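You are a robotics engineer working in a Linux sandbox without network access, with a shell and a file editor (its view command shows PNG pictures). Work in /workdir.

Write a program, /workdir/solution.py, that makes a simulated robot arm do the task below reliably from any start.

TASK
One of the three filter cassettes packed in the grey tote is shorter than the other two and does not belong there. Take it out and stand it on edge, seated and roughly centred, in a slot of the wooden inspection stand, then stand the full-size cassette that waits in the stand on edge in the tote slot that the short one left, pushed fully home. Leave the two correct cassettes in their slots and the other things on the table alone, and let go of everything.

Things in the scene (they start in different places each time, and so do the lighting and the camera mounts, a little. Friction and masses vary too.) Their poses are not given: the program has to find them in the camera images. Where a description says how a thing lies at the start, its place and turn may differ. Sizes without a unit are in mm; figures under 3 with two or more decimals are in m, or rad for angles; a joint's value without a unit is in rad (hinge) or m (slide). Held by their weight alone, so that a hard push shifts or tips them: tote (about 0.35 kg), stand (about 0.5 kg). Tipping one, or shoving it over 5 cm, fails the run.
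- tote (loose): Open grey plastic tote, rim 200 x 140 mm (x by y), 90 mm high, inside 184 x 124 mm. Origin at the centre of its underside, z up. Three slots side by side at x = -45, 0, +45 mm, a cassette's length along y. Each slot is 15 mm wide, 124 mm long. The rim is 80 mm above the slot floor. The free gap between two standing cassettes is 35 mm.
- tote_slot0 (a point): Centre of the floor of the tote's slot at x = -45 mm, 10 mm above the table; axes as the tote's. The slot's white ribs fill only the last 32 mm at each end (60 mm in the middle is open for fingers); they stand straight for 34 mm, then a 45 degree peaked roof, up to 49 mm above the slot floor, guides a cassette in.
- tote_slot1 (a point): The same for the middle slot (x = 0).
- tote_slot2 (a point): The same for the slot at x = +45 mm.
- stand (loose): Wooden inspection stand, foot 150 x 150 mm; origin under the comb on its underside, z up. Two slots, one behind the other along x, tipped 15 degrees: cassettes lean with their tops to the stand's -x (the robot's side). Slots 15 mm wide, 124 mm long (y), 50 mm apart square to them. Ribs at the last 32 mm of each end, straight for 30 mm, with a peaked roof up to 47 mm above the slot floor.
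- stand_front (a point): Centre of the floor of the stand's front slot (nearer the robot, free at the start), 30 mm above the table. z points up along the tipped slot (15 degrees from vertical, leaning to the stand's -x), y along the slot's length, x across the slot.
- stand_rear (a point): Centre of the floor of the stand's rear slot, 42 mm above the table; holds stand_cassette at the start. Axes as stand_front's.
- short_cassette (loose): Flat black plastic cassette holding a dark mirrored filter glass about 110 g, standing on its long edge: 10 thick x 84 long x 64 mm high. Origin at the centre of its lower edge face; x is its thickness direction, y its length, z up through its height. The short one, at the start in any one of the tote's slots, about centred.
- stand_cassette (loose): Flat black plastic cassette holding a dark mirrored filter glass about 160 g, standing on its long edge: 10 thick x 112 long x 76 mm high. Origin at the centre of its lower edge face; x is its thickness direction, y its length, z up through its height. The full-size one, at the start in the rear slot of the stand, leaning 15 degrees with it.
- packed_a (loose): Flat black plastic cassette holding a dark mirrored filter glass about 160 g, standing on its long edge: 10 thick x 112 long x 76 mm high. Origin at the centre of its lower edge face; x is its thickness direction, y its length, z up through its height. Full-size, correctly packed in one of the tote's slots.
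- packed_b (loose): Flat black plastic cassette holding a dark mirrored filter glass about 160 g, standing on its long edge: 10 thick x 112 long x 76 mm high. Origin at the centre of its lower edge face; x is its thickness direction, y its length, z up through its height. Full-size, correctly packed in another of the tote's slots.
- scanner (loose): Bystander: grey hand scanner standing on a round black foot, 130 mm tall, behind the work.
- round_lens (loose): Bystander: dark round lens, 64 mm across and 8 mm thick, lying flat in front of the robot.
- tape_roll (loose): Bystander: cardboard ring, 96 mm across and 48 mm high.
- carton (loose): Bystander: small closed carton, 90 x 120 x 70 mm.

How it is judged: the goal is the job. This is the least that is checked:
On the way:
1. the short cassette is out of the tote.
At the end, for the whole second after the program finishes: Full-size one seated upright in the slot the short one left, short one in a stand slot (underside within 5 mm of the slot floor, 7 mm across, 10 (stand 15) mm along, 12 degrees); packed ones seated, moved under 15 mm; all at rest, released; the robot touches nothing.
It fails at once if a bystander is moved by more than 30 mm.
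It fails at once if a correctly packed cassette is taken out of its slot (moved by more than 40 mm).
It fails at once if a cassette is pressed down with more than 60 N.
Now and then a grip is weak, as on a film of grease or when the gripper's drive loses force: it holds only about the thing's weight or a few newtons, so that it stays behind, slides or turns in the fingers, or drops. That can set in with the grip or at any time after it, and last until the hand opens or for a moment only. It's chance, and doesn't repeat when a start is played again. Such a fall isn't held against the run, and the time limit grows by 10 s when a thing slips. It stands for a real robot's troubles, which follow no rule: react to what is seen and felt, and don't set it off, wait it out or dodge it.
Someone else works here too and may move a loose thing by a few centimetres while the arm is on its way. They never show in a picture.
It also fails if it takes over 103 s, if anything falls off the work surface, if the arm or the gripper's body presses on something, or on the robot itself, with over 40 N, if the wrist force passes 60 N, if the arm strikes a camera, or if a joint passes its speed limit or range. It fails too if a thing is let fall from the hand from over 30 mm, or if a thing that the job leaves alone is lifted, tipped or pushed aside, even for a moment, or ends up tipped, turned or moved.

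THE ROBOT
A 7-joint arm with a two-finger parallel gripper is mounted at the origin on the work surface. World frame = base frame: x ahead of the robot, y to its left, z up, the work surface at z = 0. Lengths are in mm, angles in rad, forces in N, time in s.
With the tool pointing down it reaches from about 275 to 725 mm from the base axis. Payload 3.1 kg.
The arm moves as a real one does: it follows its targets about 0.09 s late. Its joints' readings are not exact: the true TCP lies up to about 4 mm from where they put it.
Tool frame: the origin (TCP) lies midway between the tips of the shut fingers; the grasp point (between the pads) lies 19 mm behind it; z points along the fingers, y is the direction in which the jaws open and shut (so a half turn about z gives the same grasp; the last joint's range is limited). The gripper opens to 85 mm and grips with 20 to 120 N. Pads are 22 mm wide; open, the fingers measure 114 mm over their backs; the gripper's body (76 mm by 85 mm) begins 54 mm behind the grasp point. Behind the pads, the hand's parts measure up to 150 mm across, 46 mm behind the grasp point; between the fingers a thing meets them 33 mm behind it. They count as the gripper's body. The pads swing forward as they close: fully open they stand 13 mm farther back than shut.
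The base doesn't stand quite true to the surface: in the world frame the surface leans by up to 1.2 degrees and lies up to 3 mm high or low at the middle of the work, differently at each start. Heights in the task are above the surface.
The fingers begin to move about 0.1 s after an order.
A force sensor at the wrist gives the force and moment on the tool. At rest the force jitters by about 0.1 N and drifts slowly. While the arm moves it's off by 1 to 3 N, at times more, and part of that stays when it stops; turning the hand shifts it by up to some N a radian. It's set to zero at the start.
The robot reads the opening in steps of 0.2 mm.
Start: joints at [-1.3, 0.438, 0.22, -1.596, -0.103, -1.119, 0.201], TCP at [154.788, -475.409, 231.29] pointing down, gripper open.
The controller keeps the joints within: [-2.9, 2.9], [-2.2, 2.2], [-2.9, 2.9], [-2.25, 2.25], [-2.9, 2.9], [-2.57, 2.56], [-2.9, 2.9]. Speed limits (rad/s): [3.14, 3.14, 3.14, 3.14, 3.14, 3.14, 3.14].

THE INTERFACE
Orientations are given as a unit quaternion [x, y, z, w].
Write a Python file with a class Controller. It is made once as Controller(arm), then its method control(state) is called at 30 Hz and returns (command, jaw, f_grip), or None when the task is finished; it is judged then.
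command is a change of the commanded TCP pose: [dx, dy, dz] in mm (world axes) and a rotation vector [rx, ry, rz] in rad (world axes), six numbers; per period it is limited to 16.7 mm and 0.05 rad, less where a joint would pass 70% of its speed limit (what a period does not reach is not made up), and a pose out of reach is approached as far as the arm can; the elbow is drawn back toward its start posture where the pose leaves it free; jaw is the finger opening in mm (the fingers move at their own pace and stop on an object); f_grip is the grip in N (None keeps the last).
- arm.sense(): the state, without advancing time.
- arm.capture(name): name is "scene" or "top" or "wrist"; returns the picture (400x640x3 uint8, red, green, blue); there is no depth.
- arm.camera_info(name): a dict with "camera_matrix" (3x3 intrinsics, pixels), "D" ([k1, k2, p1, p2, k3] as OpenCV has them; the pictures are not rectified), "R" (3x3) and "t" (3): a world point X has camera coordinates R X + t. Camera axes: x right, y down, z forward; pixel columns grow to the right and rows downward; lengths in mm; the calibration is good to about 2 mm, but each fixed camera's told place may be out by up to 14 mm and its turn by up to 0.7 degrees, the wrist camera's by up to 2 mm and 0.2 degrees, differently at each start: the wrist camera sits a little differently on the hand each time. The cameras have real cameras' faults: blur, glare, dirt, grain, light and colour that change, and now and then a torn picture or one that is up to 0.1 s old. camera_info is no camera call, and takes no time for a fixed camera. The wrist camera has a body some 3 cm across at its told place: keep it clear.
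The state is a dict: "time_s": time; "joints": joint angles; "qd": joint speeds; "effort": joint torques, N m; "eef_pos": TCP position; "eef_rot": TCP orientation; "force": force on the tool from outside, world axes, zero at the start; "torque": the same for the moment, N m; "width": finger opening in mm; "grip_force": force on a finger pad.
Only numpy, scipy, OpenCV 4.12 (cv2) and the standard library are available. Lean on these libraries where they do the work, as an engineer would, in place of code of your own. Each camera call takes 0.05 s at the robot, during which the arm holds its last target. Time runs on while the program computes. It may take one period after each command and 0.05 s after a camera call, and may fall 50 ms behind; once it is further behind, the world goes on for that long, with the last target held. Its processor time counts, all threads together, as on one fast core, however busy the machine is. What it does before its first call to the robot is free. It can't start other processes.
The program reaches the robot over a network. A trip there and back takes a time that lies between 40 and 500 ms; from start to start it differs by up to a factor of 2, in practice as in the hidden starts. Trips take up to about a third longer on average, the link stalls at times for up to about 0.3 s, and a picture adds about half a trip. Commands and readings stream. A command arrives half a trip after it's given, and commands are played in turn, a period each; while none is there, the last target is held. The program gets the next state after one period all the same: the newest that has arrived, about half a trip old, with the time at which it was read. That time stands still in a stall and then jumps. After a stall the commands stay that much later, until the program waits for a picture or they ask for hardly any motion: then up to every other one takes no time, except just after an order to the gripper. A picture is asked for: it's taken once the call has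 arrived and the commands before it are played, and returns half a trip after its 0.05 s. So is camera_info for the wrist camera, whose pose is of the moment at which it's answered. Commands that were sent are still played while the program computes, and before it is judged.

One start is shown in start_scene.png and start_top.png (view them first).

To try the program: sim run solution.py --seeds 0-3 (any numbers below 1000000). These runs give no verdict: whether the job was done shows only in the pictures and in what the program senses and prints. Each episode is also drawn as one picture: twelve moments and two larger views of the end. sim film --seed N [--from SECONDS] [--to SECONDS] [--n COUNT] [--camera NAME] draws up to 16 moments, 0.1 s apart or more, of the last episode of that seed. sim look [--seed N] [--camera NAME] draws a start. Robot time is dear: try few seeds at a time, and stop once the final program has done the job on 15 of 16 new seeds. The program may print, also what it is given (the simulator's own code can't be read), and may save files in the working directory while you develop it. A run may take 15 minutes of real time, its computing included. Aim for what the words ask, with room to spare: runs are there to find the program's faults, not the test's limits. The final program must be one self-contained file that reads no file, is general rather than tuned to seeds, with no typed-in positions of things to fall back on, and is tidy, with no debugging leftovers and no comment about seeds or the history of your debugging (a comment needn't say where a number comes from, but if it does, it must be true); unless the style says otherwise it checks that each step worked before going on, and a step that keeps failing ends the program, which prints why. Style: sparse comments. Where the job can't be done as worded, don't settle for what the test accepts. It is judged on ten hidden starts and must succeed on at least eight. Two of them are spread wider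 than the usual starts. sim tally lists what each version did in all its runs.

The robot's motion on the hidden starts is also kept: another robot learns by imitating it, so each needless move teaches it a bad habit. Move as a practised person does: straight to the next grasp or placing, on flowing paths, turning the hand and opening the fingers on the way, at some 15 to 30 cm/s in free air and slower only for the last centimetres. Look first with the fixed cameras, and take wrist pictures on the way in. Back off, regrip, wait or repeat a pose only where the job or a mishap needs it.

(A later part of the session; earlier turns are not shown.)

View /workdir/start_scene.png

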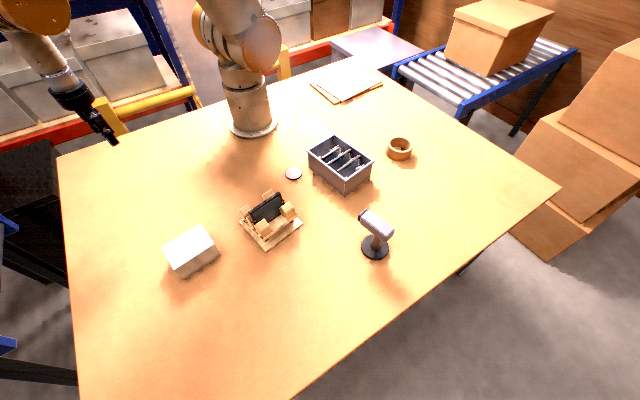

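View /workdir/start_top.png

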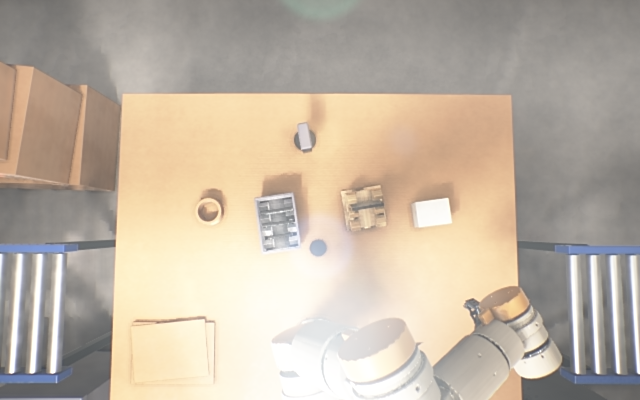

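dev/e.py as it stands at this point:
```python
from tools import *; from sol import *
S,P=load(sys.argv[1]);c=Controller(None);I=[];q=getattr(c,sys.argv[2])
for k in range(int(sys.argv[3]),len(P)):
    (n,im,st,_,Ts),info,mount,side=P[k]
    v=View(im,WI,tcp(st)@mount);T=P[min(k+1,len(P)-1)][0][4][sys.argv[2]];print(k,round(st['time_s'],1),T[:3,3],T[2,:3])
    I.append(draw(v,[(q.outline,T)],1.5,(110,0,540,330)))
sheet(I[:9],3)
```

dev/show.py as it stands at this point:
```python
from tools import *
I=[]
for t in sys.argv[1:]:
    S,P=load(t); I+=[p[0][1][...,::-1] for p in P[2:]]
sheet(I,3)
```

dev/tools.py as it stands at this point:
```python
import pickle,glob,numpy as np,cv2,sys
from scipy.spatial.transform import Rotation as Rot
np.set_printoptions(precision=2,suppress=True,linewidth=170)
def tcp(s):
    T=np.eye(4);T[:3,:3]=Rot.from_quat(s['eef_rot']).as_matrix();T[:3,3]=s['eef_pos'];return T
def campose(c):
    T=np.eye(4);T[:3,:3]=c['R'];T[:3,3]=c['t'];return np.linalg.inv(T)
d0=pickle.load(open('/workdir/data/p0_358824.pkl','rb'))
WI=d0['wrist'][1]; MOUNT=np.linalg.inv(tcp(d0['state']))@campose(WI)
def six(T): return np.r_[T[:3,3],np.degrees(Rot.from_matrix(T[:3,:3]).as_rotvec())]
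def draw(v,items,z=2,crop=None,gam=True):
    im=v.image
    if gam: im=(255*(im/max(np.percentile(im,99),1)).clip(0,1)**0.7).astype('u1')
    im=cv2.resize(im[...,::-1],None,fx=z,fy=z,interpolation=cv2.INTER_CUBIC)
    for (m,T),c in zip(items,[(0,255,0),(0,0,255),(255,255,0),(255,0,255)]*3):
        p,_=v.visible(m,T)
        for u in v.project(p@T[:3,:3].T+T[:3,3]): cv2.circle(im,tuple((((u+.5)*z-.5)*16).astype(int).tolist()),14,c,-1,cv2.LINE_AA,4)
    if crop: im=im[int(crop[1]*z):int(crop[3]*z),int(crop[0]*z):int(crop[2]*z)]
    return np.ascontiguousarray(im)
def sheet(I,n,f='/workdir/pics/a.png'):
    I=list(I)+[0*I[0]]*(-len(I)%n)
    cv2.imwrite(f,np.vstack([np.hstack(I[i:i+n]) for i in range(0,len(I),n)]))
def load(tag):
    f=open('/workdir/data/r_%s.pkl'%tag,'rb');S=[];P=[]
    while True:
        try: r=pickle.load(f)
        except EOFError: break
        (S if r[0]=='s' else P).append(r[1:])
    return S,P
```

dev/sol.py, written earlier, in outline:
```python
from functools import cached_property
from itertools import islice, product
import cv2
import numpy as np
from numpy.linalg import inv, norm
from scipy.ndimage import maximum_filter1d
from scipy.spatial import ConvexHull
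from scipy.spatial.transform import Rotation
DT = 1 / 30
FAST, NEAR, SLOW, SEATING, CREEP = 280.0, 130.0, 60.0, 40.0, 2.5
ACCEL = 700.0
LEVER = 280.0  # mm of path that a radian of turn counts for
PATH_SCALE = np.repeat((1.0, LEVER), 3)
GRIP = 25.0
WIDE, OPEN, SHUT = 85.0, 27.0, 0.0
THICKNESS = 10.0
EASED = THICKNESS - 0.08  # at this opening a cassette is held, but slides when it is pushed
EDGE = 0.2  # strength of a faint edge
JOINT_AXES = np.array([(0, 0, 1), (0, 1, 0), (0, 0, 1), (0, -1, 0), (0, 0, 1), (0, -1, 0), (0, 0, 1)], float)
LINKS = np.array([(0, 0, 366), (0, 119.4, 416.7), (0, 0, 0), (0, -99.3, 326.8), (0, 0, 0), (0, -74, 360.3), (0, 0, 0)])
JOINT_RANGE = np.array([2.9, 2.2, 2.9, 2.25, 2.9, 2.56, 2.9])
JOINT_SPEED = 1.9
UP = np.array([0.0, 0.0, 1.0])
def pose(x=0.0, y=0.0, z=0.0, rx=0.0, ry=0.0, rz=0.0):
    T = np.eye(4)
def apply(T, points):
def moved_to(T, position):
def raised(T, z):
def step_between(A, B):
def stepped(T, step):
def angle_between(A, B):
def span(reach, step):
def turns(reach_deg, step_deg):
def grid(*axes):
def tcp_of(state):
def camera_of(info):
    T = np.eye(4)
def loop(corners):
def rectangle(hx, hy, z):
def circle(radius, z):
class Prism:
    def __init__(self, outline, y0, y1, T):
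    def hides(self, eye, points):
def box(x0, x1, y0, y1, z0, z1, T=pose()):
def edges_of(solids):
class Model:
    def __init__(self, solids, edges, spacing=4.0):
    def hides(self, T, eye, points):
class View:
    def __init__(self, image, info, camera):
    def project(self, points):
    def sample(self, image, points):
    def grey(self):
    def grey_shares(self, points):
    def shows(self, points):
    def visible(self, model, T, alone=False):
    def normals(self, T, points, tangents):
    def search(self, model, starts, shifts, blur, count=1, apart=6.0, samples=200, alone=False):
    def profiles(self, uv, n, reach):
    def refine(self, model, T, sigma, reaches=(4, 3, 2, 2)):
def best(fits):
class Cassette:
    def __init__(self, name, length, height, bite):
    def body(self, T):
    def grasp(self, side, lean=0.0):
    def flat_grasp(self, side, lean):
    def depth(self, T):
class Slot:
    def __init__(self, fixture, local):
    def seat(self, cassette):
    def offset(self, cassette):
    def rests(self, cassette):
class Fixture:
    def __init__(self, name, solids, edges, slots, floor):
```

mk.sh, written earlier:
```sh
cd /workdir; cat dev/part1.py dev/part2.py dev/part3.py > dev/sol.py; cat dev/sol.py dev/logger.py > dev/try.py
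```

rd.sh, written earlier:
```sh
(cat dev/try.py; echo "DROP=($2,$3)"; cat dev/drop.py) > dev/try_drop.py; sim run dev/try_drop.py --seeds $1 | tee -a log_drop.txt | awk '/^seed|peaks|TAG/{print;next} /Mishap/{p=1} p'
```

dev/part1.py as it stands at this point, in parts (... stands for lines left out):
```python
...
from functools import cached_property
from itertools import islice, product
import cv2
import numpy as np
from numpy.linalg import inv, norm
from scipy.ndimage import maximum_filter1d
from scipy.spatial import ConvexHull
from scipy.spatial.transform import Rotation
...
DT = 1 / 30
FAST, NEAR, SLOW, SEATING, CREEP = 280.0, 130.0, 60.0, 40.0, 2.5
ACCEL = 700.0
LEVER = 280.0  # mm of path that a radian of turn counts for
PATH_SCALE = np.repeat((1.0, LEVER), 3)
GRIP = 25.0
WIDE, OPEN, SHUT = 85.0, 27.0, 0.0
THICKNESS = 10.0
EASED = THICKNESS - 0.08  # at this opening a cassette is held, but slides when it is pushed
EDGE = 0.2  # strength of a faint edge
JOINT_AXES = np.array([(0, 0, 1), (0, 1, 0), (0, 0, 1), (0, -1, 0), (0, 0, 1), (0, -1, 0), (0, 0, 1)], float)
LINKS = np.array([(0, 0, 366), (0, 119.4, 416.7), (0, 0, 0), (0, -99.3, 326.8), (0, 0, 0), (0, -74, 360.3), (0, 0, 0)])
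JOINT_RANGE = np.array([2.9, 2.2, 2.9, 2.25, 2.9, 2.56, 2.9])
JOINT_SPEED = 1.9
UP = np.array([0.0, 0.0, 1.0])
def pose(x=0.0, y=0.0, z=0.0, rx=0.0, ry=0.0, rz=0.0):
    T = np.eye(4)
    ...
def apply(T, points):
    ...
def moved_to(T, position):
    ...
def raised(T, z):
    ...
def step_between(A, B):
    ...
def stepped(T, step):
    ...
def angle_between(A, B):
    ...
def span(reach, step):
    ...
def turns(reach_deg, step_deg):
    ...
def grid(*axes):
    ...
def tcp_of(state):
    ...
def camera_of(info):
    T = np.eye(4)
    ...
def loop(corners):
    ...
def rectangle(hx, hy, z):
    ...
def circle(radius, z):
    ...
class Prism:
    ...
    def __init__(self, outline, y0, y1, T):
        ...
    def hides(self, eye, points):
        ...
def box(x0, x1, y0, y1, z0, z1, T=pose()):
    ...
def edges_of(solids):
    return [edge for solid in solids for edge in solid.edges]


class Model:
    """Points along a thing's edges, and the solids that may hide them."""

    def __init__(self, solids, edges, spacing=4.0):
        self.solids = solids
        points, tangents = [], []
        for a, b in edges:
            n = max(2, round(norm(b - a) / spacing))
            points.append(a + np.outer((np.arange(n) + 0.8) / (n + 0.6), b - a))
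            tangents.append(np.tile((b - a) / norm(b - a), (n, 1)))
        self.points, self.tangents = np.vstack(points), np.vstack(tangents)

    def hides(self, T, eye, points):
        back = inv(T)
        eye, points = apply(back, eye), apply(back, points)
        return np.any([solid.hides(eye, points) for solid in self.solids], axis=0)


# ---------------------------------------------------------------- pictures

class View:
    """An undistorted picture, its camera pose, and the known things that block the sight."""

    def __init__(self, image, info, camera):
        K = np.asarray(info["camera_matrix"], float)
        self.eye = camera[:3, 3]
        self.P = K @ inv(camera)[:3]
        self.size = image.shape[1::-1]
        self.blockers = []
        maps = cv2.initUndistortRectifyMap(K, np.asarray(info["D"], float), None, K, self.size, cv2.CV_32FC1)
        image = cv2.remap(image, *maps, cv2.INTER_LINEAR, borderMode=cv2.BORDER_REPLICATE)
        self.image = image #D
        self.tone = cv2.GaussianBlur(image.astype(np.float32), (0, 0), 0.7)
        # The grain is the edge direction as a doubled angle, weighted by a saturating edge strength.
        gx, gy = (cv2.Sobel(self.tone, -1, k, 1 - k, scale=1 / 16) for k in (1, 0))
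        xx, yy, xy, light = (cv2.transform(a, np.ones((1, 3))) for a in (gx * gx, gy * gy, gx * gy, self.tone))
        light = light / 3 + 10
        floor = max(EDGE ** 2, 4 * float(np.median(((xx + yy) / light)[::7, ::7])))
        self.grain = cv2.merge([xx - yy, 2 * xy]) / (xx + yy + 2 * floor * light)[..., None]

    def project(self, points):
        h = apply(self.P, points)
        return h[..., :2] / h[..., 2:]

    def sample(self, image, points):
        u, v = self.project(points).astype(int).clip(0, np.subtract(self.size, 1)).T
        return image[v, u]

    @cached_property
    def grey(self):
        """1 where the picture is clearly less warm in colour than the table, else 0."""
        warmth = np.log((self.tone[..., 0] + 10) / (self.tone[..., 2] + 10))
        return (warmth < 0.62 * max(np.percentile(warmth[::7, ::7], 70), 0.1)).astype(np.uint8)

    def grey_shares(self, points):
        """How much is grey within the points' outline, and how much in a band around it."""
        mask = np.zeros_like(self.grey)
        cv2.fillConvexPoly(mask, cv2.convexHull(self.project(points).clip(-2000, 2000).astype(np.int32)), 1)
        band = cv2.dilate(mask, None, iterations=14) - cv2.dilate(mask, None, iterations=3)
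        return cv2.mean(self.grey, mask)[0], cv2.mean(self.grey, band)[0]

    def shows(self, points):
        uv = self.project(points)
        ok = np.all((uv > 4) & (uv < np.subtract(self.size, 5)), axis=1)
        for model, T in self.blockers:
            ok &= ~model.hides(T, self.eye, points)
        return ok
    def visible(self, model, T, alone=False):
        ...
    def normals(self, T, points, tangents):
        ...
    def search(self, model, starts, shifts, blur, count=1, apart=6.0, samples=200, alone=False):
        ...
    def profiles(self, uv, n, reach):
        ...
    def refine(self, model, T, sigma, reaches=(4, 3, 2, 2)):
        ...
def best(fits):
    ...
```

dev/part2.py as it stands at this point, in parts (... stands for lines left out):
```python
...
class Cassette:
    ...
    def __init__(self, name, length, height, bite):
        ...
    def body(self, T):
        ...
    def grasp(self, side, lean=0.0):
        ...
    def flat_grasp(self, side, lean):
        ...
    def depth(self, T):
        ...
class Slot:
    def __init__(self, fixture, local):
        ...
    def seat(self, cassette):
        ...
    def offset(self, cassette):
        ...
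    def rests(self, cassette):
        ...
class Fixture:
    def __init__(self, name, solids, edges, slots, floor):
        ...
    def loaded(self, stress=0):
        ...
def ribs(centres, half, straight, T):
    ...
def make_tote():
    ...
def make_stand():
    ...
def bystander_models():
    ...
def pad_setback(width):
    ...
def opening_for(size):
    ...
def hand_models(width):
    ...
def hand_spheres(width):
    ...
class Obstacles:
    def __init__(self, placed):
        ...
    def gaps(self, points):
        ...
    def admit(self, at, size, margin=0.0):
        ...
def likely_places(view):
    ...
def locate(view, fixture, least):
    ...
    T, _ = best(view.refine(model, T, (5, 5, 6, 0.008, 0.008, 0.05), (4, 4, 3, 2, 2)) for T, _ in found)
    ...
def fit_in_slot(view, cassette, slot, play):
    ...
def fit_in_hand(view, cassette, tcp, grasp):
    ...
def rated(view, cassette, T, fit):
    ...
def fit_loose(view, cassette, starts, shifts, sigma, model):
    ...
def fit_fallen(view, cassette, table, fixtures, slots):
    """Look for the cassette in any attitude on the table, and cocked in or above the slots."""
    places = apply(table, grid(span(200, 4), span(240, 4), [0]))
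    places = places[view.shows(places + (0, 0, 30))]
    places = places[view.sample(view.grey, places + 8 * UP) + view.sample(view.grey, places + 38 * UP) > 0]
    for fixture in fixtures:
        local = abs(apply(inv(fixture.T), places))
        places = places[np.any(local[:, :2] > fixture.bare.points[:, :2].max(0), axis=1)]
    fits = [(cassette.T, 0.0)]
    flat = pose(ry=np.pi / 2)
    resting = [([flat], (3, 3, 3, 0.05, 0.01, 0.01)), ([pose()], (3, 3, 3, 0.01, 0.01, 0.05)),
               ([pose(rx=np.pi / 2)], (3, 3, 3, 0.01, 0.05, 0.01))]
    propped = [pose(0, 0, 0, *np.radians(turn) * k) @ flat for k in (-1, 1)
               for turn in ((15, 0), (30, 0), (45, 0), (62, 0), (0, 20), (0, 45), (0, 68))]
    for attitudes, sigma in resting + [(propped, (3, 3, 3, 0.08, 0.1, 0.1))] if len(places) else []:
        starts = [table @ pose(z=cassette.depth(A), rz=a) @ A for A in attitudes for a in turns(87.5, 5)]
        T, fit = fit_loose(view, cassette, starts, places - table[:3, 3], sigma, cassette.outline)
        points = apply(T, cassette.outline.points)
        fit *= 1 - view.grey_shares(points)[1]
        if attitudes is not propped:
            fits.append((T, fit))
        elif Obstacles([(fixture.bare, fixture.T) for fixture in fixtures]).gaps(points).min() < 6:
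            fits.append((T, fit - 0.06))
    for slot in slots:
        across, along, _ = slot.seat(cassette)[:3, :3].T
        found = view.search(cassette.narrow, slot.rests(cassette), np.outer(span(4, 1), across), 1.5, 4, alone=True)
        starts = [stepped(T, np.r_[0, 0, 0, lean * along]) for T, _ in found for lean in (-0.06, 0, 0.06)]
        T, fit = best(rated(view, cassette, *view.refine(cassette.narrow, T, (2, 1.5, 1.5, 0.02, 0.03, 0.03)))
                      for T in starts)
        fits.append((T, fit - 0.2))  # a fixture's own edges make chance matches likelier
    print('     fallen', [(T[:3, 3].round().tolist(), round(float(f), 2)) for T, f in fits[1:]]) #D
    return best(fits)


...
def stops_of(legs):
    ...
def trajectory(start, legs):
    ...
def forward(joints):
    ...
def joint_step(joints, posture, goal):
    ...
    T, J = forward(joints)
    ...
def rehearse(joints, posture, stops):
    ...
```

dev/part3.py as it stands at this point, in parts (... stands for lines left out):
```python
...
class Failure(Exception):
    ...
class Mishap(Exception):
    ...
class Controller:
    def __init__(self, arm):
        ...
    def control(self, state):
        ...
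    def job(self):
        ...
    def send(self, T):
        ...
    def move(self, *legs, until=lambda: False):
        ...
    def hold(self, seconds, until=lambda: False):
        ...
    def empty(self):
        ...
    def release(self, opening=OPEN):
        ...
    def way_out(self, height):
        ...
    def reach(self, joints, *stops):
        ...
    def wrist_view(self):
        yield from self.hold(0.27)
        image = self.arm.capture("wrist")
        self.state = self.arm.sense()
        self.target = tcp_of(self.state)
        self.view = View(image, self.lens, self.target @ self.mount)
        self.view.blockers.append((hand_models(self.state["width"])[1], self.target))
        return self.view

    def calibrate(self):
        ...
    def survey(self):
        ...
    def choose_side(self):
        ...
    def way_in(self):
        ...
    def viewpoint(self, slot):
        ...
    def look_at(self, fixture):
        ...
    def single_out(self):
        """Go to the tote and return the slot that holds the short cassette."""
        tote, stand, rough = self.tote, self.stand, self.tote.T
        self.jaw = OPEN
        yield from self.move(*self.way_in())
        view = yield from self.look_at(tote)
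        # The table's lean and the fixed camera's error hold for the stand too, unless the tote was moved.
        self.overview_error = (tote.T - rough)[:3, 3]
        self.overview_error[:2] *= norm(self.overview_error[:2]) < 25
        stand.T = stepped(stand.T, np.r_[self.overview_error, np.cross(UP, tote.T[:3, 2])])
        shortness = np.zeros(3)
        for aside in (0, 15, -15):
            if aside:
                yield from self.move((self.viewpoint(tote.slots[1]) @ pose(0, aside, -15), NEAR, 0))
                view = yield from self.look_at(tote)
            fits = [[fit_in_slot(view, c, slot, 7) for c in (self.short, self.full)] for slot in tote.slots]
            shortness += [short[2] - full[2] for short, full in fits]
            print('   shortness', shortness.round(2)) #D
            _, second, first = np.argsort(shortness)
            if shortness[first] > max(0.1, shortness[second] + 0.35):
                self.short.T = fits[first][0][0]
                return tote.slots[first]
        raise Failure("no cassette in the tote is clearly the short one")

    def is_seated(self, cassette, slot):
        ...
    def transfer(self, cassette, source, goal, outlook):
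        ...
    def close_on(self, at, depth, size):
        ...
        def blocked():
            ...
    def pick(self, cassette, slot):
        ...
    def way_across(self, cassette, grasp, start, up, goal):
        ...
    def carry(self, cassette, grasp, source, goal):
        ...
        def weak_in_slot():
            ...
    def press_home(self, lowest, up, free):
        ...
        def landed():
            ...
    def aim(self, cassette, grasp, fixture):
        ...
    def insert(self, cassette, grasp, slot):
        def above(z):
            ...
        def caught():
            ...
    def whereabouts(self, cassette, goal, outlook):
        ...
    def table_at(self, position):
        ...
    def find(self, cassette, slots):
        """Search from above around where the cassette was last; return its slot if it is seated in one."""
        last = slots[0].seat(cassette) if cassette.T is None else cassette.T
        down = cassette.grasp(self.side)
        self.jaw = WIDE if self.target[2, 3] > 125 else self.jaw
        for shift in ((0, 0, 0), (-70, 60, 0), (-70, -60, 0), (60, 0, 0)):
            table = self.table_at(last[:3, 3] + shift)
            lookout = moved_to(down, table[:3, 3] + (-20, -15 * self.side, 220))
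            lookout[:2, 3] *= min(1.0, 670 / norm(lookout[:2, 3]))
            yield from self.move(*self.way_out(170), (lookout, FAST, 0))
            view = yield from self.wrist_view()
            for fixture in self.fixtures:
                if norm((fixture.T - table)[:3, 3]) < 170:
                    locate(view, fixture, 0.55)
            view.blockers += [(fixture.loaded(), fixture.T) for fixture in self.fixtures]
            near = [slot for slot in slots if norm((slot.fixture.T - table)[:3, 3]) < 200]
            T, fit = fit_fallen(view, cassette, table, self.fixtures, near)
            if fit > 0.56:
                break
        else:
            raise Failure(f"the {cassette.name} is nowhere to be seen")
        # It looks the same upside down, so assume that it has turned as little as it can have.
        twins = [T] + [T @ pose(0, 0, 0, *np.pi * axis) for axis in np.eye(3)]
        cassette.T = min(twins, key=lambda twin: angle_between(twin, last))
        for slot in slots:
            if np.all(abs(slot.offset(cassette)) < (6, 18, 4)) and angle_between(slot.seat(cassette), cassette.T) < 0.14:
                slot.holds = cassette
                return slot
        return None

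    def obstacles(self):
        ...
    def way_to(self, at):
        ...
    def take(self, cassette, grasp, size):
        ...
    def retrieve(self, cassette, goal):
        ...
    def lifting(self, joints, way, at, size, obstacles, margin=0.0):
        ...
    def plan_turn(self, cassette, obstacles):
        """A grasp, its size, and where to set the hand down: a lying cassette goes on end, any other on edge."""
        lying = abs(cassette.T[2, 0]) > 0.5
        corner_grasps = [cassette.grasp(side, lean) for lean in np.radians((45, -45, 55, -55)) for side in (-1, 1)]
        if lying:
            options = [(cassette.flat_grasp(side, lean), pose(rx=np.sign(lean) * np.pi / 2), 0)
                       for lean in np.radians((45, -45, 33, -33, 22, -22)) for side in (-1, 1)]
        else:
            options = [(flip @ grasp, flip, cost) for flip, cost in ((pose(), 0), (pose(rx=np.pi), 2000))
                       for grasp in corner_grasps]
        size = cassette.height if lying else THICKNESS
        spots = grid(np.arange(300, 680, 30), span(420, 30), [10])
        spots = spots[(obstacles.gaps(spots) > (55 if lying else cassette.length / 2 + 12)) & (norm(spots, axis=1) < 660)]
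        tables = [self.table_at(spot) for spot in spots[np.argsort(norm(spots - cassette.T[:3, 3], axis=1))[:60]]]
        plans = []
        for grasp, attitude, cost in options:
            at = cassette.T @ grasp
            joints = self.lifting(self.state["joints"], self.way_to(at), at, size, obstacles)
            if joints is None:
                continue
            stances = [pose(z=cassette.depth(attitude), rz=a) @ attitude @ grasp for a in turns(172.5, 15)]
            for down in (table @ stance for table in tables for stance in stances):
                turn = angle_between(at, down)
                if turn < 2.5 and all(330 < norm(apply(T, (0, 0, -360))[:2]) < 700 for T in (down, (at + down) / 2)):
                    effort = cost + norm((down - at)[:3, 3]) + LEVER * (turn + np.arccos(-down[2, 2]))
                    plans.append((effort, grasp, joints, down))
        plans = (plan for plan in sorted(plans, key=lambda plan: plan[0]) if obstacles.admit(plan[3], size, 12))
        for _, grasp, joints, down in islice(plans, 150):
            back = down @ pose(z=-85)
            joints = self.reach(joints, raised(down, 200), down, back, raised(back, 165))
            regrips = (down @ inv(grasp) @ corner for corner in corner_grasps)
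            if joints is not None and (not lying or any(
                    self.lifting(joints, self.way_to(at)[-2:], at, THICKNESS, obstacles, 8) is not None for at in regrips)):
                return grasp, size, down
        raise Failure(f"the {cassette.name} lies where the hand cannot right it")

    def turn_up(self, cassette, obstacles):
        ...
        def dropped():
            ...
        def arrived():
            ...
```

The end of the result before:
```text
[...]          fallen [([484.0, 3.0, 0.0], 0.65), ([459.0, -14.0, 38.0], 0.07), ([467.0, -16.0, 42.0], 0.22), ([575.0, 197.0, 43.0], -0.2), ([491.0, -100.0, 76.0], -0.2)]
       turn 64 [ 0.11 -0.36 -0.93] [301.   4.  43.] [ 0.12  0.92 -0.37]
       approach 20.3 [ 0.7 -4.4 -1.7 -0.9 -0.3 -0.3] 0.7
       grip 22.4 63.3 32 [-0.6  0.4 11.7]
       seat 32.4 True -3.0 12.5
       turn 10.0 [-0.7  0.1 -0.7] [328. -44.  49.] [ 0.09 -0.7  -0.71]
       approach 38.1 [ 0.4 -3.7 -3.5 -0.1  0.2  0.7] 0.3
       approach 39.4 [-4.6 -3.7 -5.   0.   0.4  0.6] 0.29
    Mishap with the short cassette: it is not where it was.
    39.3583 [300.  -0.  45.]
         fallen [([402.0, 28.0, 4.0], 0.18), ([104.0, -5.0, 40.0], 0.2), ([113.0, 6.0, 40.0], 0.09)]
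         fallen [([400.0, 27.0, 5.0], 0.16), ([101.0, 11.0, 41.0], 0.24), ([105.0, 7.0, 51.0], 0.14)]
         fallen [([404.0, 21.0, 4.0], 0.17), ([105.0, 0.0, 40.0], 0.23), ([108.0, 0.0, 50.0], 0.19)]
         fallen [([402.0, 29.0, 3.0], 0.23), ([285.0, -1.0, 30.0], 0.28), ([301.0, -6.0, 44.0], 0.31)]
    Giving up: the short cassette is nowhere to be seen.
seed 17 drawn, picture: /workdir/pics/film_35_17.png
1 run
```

```bash
cd /workdir; cp data/r_343320.pkl data/r_d10.pkl; python3 dev/e.py d10 short 5; cp pics/a.png pics/a0.png; python3 dev/show.py 128075
```

View /workdir/pics/a0.png

View /workdir/pics/a.png

```text
5 38.1 [300.1   -0.32  45.28] [ 0.01  1.   -0.  ]
6 39.4 [300.1   -0.32  45.28] [ 0.01  1.   -0.  ]
7 43.2 [300.1   -0.32  45.28] [ 0.01  1.   -0.  ]
8 45.8 [300.1   -0.32  45.28] [ 0.01  1.   -0.  ]
9 48.8 [300.1   -0.32  45.28] [ 0.01  1.   -0.  ]
10 51.9 [300.1   -0.32  45.28] [ 0.01  1.   -0.  ]
```

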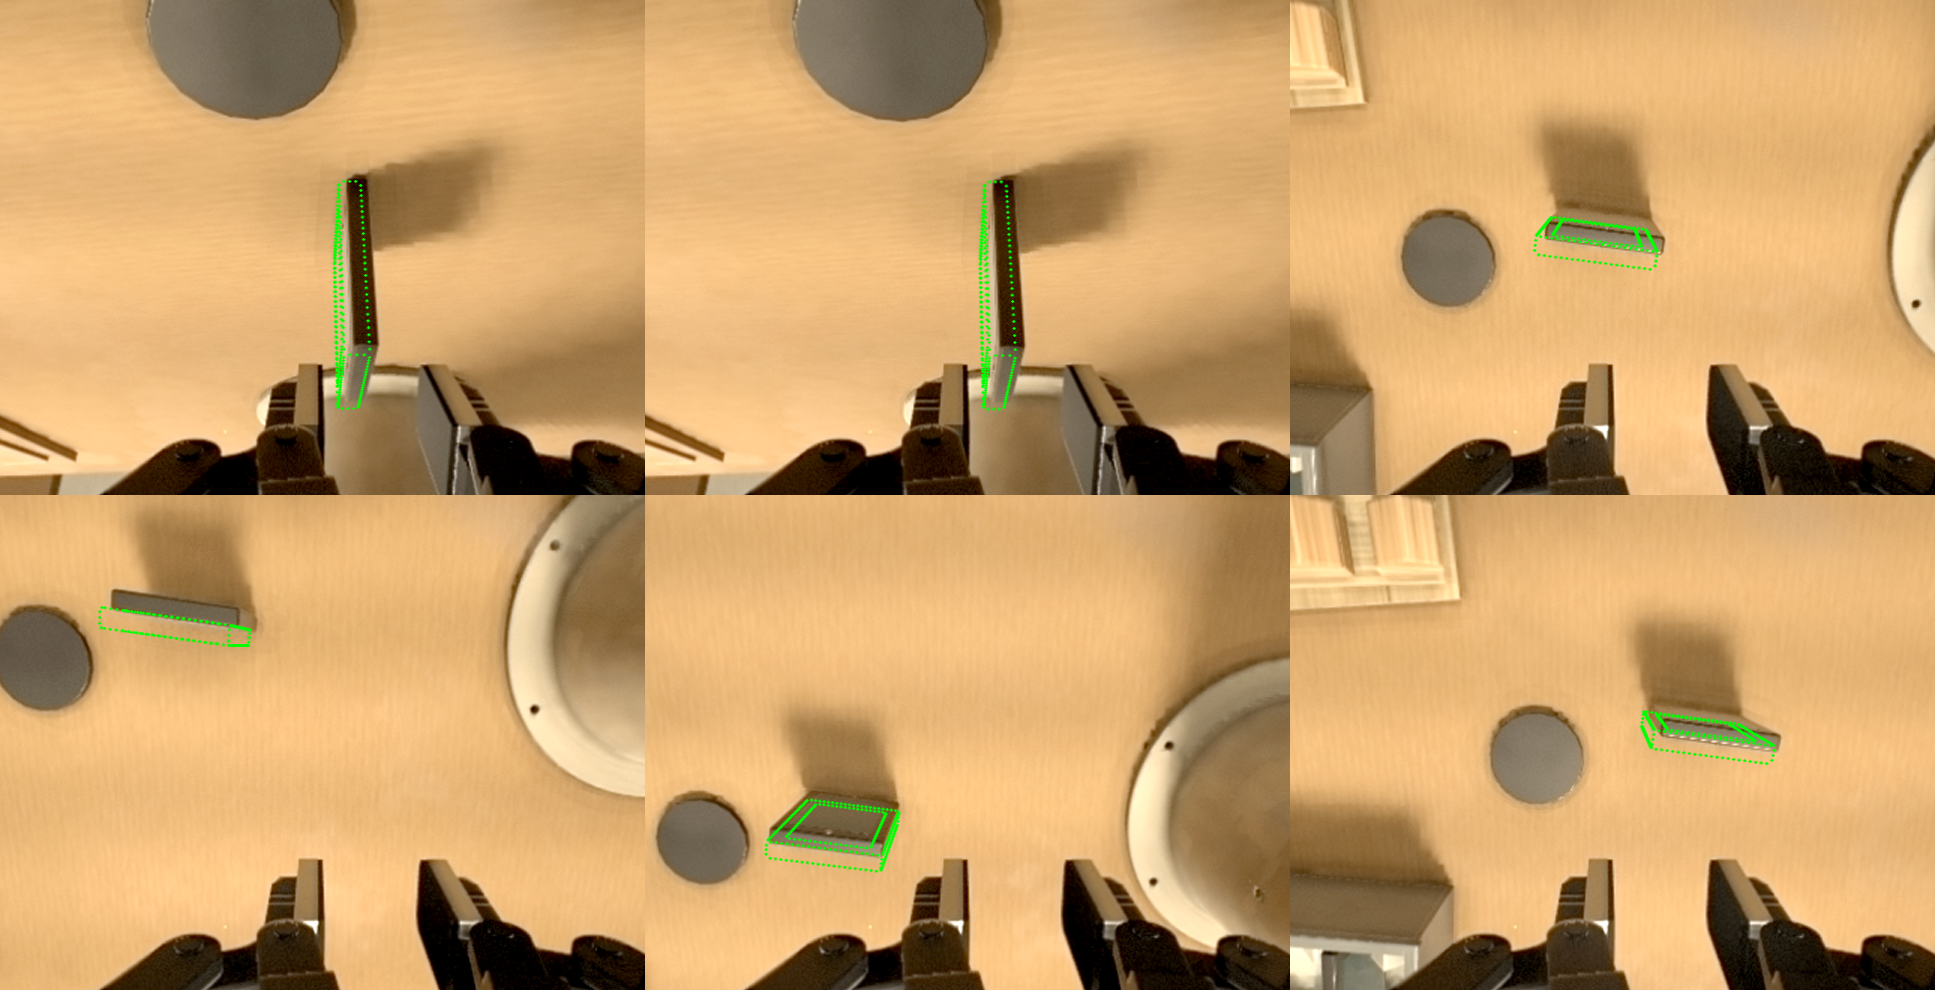

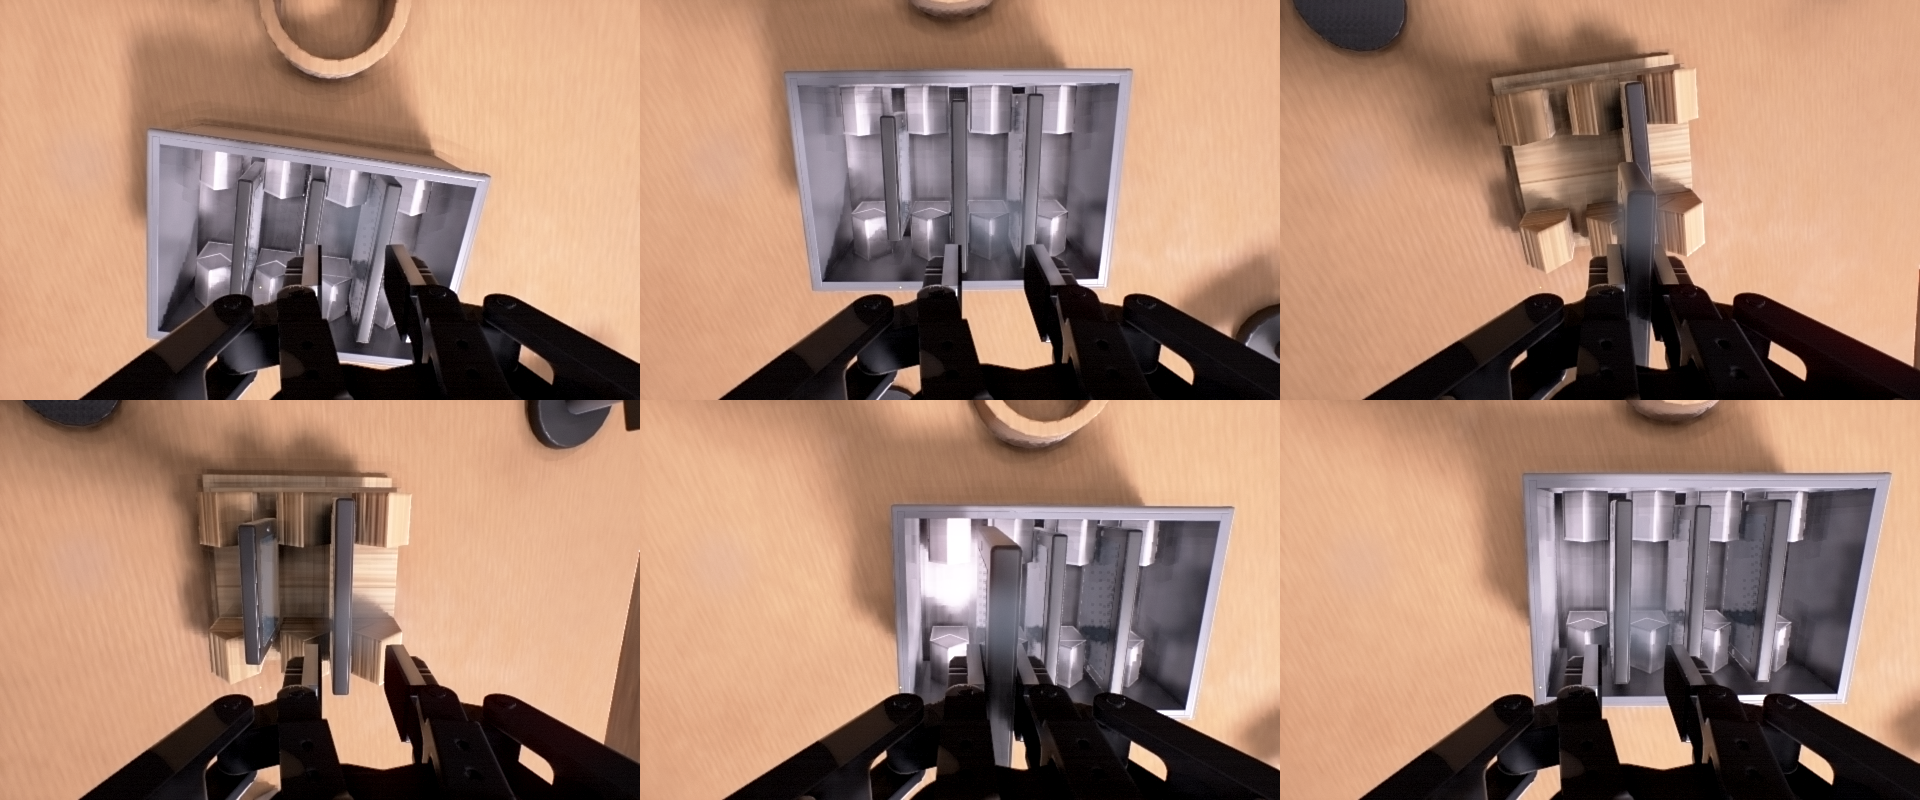

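```bash
cd /workdir; cat > dev/f.py <<'E'
from tools import *; from sol import *
I=[]
for tag,k in (('128075',3),('128075',6),('80641',5),('80641',2)):
    S,P=load(tag); c=Controller(None)
    (n,im,st,tick,Ts),info,mount,c.side=P[k]
    print(tag,k,st['eef_pos'],S[tick-1][1][:3,3],[S[tick+j][0]['eef_pos']-st['eef_pos'] for j in (3,10)],st['qd'])
    v=View(im,WI,tcp(st)@mount); v.blockers.append((hand_models(st['width'])[1],tcp(st)))
    T=P[k+1][0][4]['tote'];m=c.tote.loaded();print(six(T@pose(z=90)),v.refine(m,T,(.01,)*3+(1e-5,)*3,(2,))[1])
    r=np.random.default_rng(0)
    F=sorted([v.refine(m,T@pose(z=80)@pose(*r.normal(0,1,6)*(1,2,3,.02,.01,.005))@pose(z=-80),(5,5,6,.02,.02,.05),(4,4,3,2,2,2)) for _ in range(40)],key=lambda f:-f[1])
    for f in F[:12:4]: print('   ',six(f[0]@pose(z=90)),round(f[1],3))
    I.append(draw(v,[(m,T)],2,(110,50,630,340)))
sheet(I,2)
E
python3 dev/f.py
```

View /workdir/pics/a.png

```text
128075 3 [567.66 256.29 162.73] [567.01 256.67 160.93] [array([-0.53,  0.51, -1.69]), array([-0.33,  0.75, -1.74])] [ 0.01  0.01  0.    0.01 -0.    0.   -0.  ]
[558.26 275.41  90.69   1.85   0.01 -15.93] 0.6766295106536603
    [558.26 275.34  90.84   2.22   0.06 -15.89] 0.684
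    [558.26 275.39  90.65   1.93   0.03 -15.93] 0.68
    [558.36 275.38  90.63   1.89   0.15 -15.94] 0.679
128075 6 [514.37 286.48 157.14] [514.7  285.63 157.86] [array([ 0.61, -0.97, -0.01]), array([ 0.63, -1.01, -0.01])] [-0.02  0.   -0.    0.    0.   -0.   -0.  ]
[556.92 271.72  87.02   1.62   0.01 -16.06] 0.625530218144102
    [556.77 271.76  86.89   1.43  -0.17 -16.08] 0.626
    [556.83 271.74  86.88   1.59  -0.13 -16.07] 0.623
    [557.14 271.77  88.66   1.11  -0.07 -15.9 ] 0.621
80641 5 [ 636.88 -120.16  154.99] [ 637.01 -119.94  155.17] [array([ 0.24, -0.02,  0.04]), array([0.32, 0.01, 0.03])] [-0.  0. -0. -0.  0.  0.  0.]
[ 635.84 -120.69   85.97   -0.47   -0.53   11.45] 0.6545396731269999
    [ 635.24 -120.79   85.78   -0.65   -1.31   11.41] 0.662
    [ 635.55 -120.73   85.88   -0.67   -0.92   11.42] 0.657
    [ 634.97 -120.86   85.72   -0.61   -1.65   11.41] 0.656
80641 2 [ 617.21 -156.25  150.81] [ 617.08 -153.29  149.  ] [array([0.23, 0.12, 0.07]), array([0.31, 0.11, 0.12])] [ 0.  0. -0. -0.  0.  0.  0.]
[ 637.35 -119.5    88.17    0.34   -0.34   12.08] 0.6376541812102791
    [ 637.24 -119.49   88.09    0.17   -0.52   12.08] 0.639
    [ 637.31 -119.5    88.14    0.3    -0.44   12.08] 0.635
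    [ 637.29 -119.54   88.18    0.37   -0.42   12.08] 0.634
```

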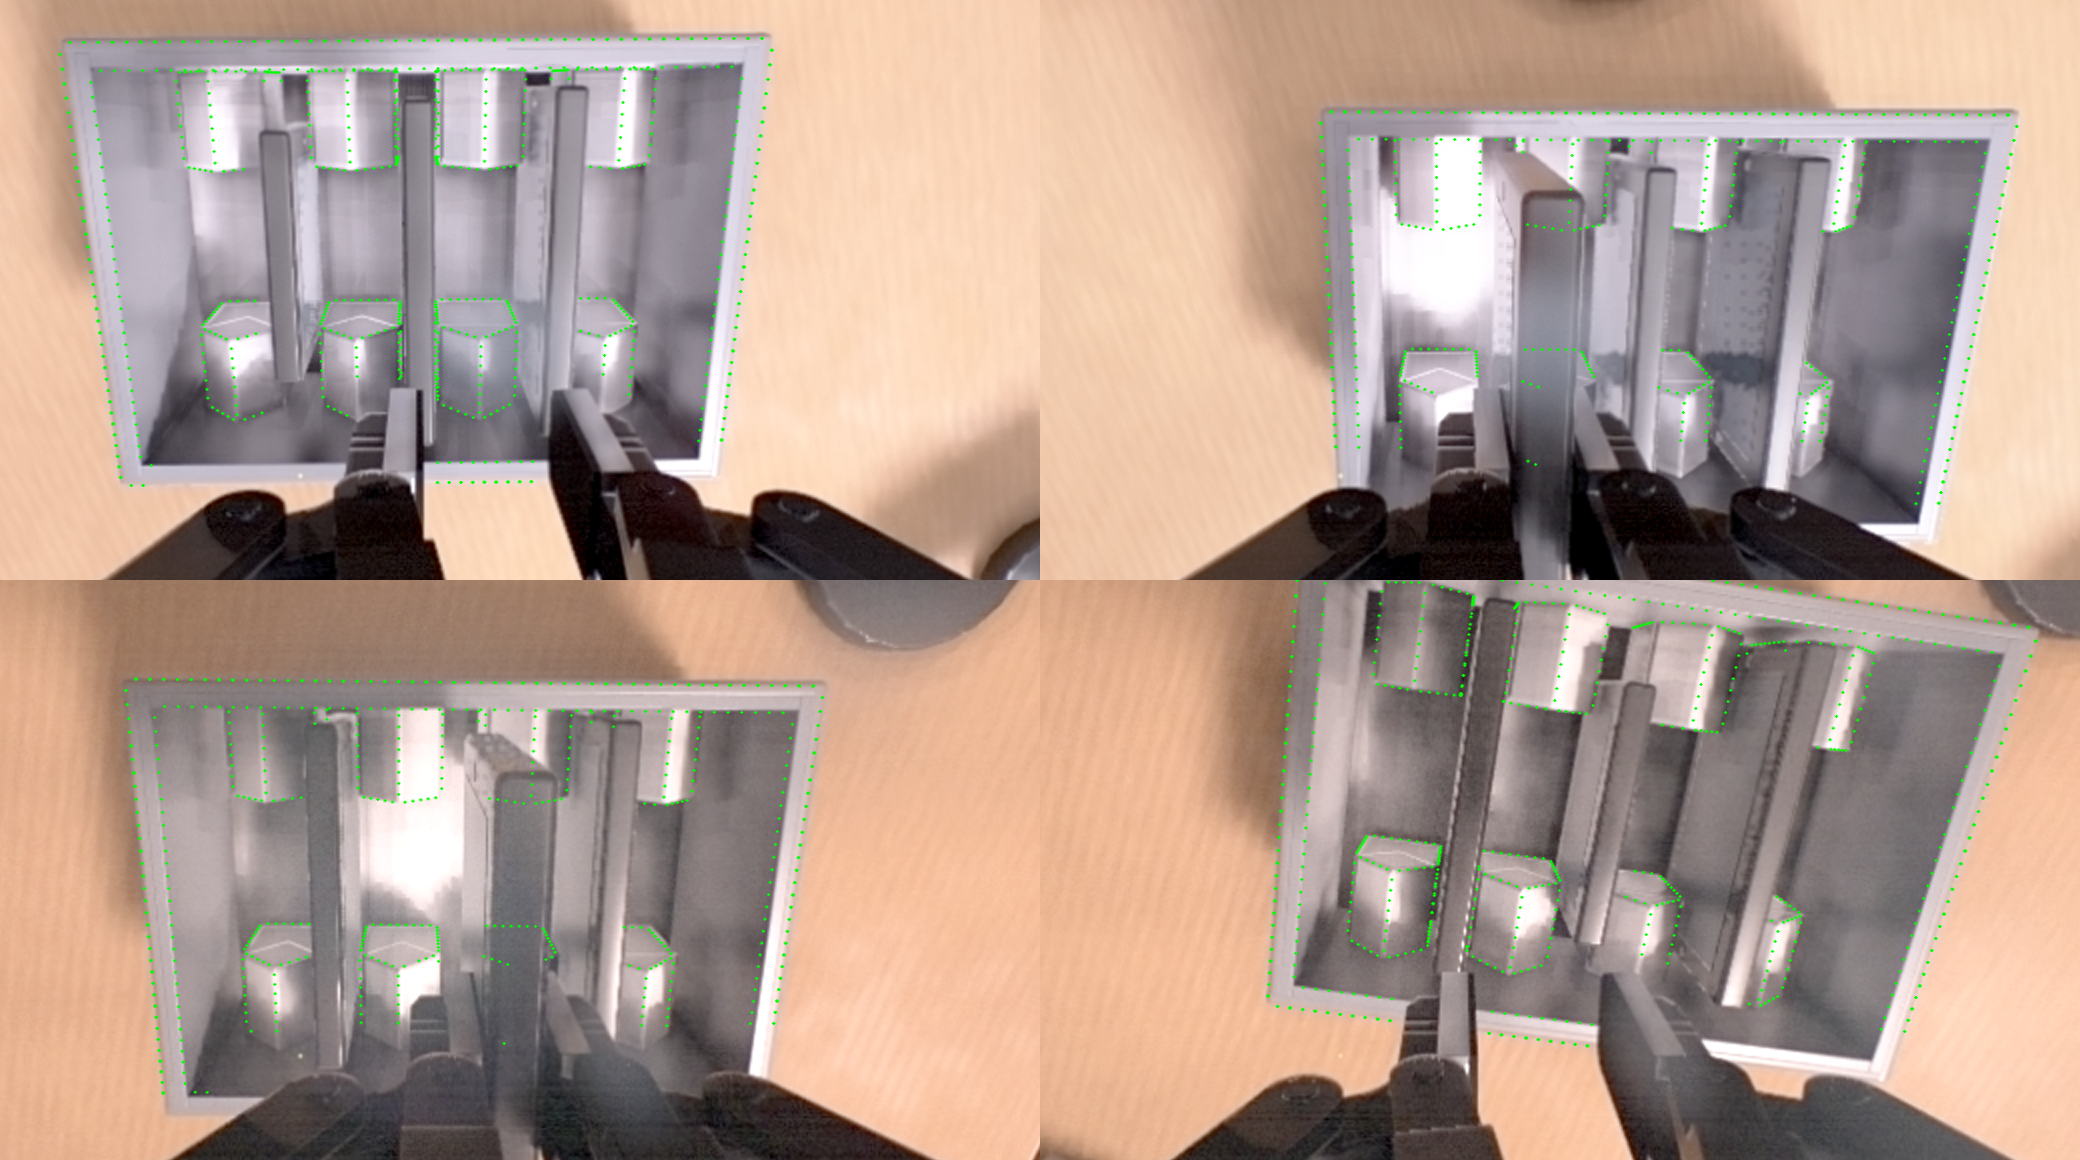

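```bash
cd /workdir; python3 - <<'E'
s=open('dev/part1.py').read()
i=s.index("    def grey_shares"); j=s.index("    def shows")
s=s[:i]+'''    @cached_property
    def dull(self):
        """1 where the picture is grey or clearly darker than the table, else 0."""
        red = self.tone[..., 0]
        return self.grey | (red < 0.65 * np.percentile(red[::7, ::7], 70))

    def shares(self, points):
        """How much is dull within the points' outline, and how much is grey in a band around it."""
        mask = np.zeros_like(self.grey)
        cv2.fillConvexPoly(mask, cv2.convexHull(self.project(points).clip(-2000, 2000).astype(np.int32)), 1)
        band = cv2.dilate(mask, None, iterations=14) - cv2.dilate(mask, None, iterations=3)
        return cv2.mean(self.dull, mask)[0], cv2.mean(self.grey, band)[0]

'''+s[j:]
open('dev/part1.py','w').write(s)
s=open('dev/part2.py').read()
s=s.replace("grey_shares","shares").replace("view.sample(view.grey,","view.sample(view.dull,")
open('dev/part2.py','w').write(s)
s=open('dev/part3.py').read()
s=s.replace('''        yield from self.hold(0.27)
        image = self.arm.capture("wrist")
        self.state = self.arm.sense()
        self.target = tcp_of(self.state)
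''','''        yield from self.hold(0.4)
        image = self.arm.capture("wrist")
        self.state = self.arm.sense()
        self.target = tcp_of(self.state)
''')
s=s.replace('''        self.overview_error = (tote.T - rough)[:3, 3]
        self.overview_error[:2] *= norm(self.overview_error[:2]) < 25
''','''        self.overview_error = (tote.T - rough)[:3, 3]
        moved = norm(self.overview_error[:2]) > 28
        if moved:
            self.overview_error[:2] = 0
''').replace("for aside in (0, 15, -15):","for aside in (15, -15, 5) if moved else (0, 15, -15):").replace("pose(0, aside, -15), NEAR","pose(y=aside), NEAR")
s=s.replace("spots = grid(np.arange(300, 680, 30)","spots = grid(np.arange(310, 680, 30)")
s=s.replace("lookout[:2, 3] *= min(1.0, 670 / norm(lookout[:2, 3]))","lookout[:2, 3] *= np.clip(norm(lookout[:2, 3]), 330, 670) / norm(lookout[:2, 3])")
open('dev/part3.py','w').write(s)
E
sh dev/mk.sh; OMP_NUM_THREADS=1 python3 dev/a.py | grep -A1 fallen | grep -v -e '^--'; sh dev/rd.sh 17 0 0.1 -0.15; sh dev/rd.sh 22 1 0.62 0
```

```text
     fallen [([554.0, 15.0, -0.0], 0.76), ([579.0, -3.0, 31.0], 0.42), ([580.0, 9.0, 40.0], 0.48), ([572.0, 163.0, 83.0], 0.16)]
[553.59  14.69  -0.19   5.74  89.3   -4.15] 0.7646227831677694 1.8247518939999998
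     fallen [([595.0, -70.0, -4.0], 0.22), ([562.0, -61.0, 32.0], 0.95), ([562.0, -50.0, 48.0], 0.9), ([517.0, 132.0, 74.0], 0.14)]
[561.74 -60.67  32.23  -0.02   0.13   0.11] 0.9464408802956182 1.8384062330000002
     fallen [([705.0, 116.0, 0.0], 0.15), ([581.0, 108.0, 34.0], 0.31), ([702.0, 233.0, 60.0], 0.14), ([679.0, 148.0, 32.0], 0.14), ([635.0, 194.0, 65.0], 0.69)]
[634.59 193.57  65.09 -88.97   9.48  -8.88] 0.6872304311275153 2.301106688
     fallen [([465.0, -32.0, 6.0], 0.71), ([494.0, -52.0, 25.0], 0.36), ([494.0, -41.0, 34.0], 0.35), ([466.0, -29.0, 10.0], 0.67), ([490.0, 22.0, 57.0], 0.25)]
[465.41 -31.58   5.98  -2.18  90.27   3.71] 0.7090603986908928 1.9608560329999989
     fallen [([707.0, 144.0, 7.0], 0.18), ([570.0, 113.0, 33.0], 0.11), ([505.0, 317.0, 59.0], 0.03), ([583.0, 108.0, 36.0], 0.08), ([625.0, 173.0, 88.0], 0.51)]
[625.37 173.02  88.15  17.85  -4.64 -11.59] 0.50911920085642 1.8819284519999986
     fallen [([534.0, -11.0, -2.0], 0.75), ([568.0, -17.0, 37.0], 0.42), ([565.0, -34.0, 46.0], 0.53), ([511.0, 159.0, 62.0], -0.2)]
[534.35 -11.22  -1.55   7.65  90.05  -7.12] 0.7499031211944094 2.1247064580000004
seed 17: stopped at 25.44 s: the force at the wrist passed 60 N (25.44 s, 2.48 s of it while the program computed)
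  peaks (forces smoothed over 0.04 s; joint_speed as a share of its limit): {'wrist_N': 60.75, 'joint_speed': 0.55}
    TAG 343320
    Mishap with the short cassette: it left the fingers.
    12.6083 [511.   8. 181.]
       stand [ 3.7 -3.6 -4.8] [523.9, -148.0, -4.4] [ 1.1 -0.   3.3] 0.68
         fallen [([488.0, 74.0, 1.0], 0.65), ([517.0, 62.0, 29.0], 0.45), ([516.0, 54.0, 38.0], 0.5), ([490.0, 64.0, 18.0], 0.64), ([561.0, 106.0, 126.0], -0.04), ([487.0, -112.0, 57.0], 0.11)]
       turn 64 [ 0.09  0.55 -0.83] [370. 118.  38.] [ 0.11 -0.82 -0.56]
       approach 23.3 [ 2.6  1.6 -2.1  1.4 -0.1 -0.3] 0.79
seed 17 drawn, picture: /workdir/pics/film_36_17.png
1 run
seed 22: ran (68.18 s, 4.16 s of it while the program computed)
  peaks (forces smoothed over 0.04 s; joint_speed as a share of its limit): {'wrist_N': 13.62, 'joint_speed': 0.45}
    TAG 253659
    Mishap with the full-size cassette: it left the fingers.
    26.6667 [ 581. -198.  173.]
       tote [1.1 0.8 0.6] [579.6, -205.1, -3.7] [-0.7  0.7  5.1] 0.72
         slot full- [ 5.7 20.9  0. ] [0.65 0.08]
       tote [-0.9 -1.8 -0. ] [578.8, -207.0, -3.8] [-0.9  0.8  4.9] 0.72
         slot full- [ 5.7 21.   0. ] [ 0.54 -0.02]
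       tote [-0.3 -0.3 -0.7] [578.6, -207.3, -4.5] [-0.6  0.9  5. ] 0.75
         fallen [([451.0, -246.0, 5.0], 0.15), ([634.0, -98.0, 37.0], 0.06), ([457.0, -252.0, 53.0], 0.13), ([455.0, -239.0, 13.0], 0.14), ([578.0, -195.0, 63.0], 0.63)]
       turn 10.0 [ 0.06 -0.71 -0.71] [ 391. -174.   52.] [ 0.26  0.65 -0.72]
       approach 37.7 [-1.4 -3.6 -4.2 -0.3  0.2  1.4] 0.81
       grip 39.9 10.0 7 [-1.2 -1.1  0.6]
       seat 48.4 True -0.8 5.1
       approach 53.4 [-1.8 -4.8  0.2  0.6 -0.3 -0. ] 0.72
       grip 55.5 10.0 4 [-0.4  0.7  0.7]
         hand ([-0.3, -0.0, 0.1], 0.8) ([0.5, -1.1, -0.8], 0.94)
       tote [0.6 2.1 0.6] [579.0, -205.1, -3.9] [-0.4  0.9  5.7] 0.7
       seat 63.3 True 0.2 5.7
       tote [-1.1 -0.9  0.1] [578.0, -206.1, -3.8] [-0.7  1.   5.5] 0.72
         slot full- [ 2.2  2.4 -0. ] [1.28 0.62]
    Done: both cassettes are seen seated.
seed 22 drawn, picture: /workdir/pics/film_37_22.png
1 run
```

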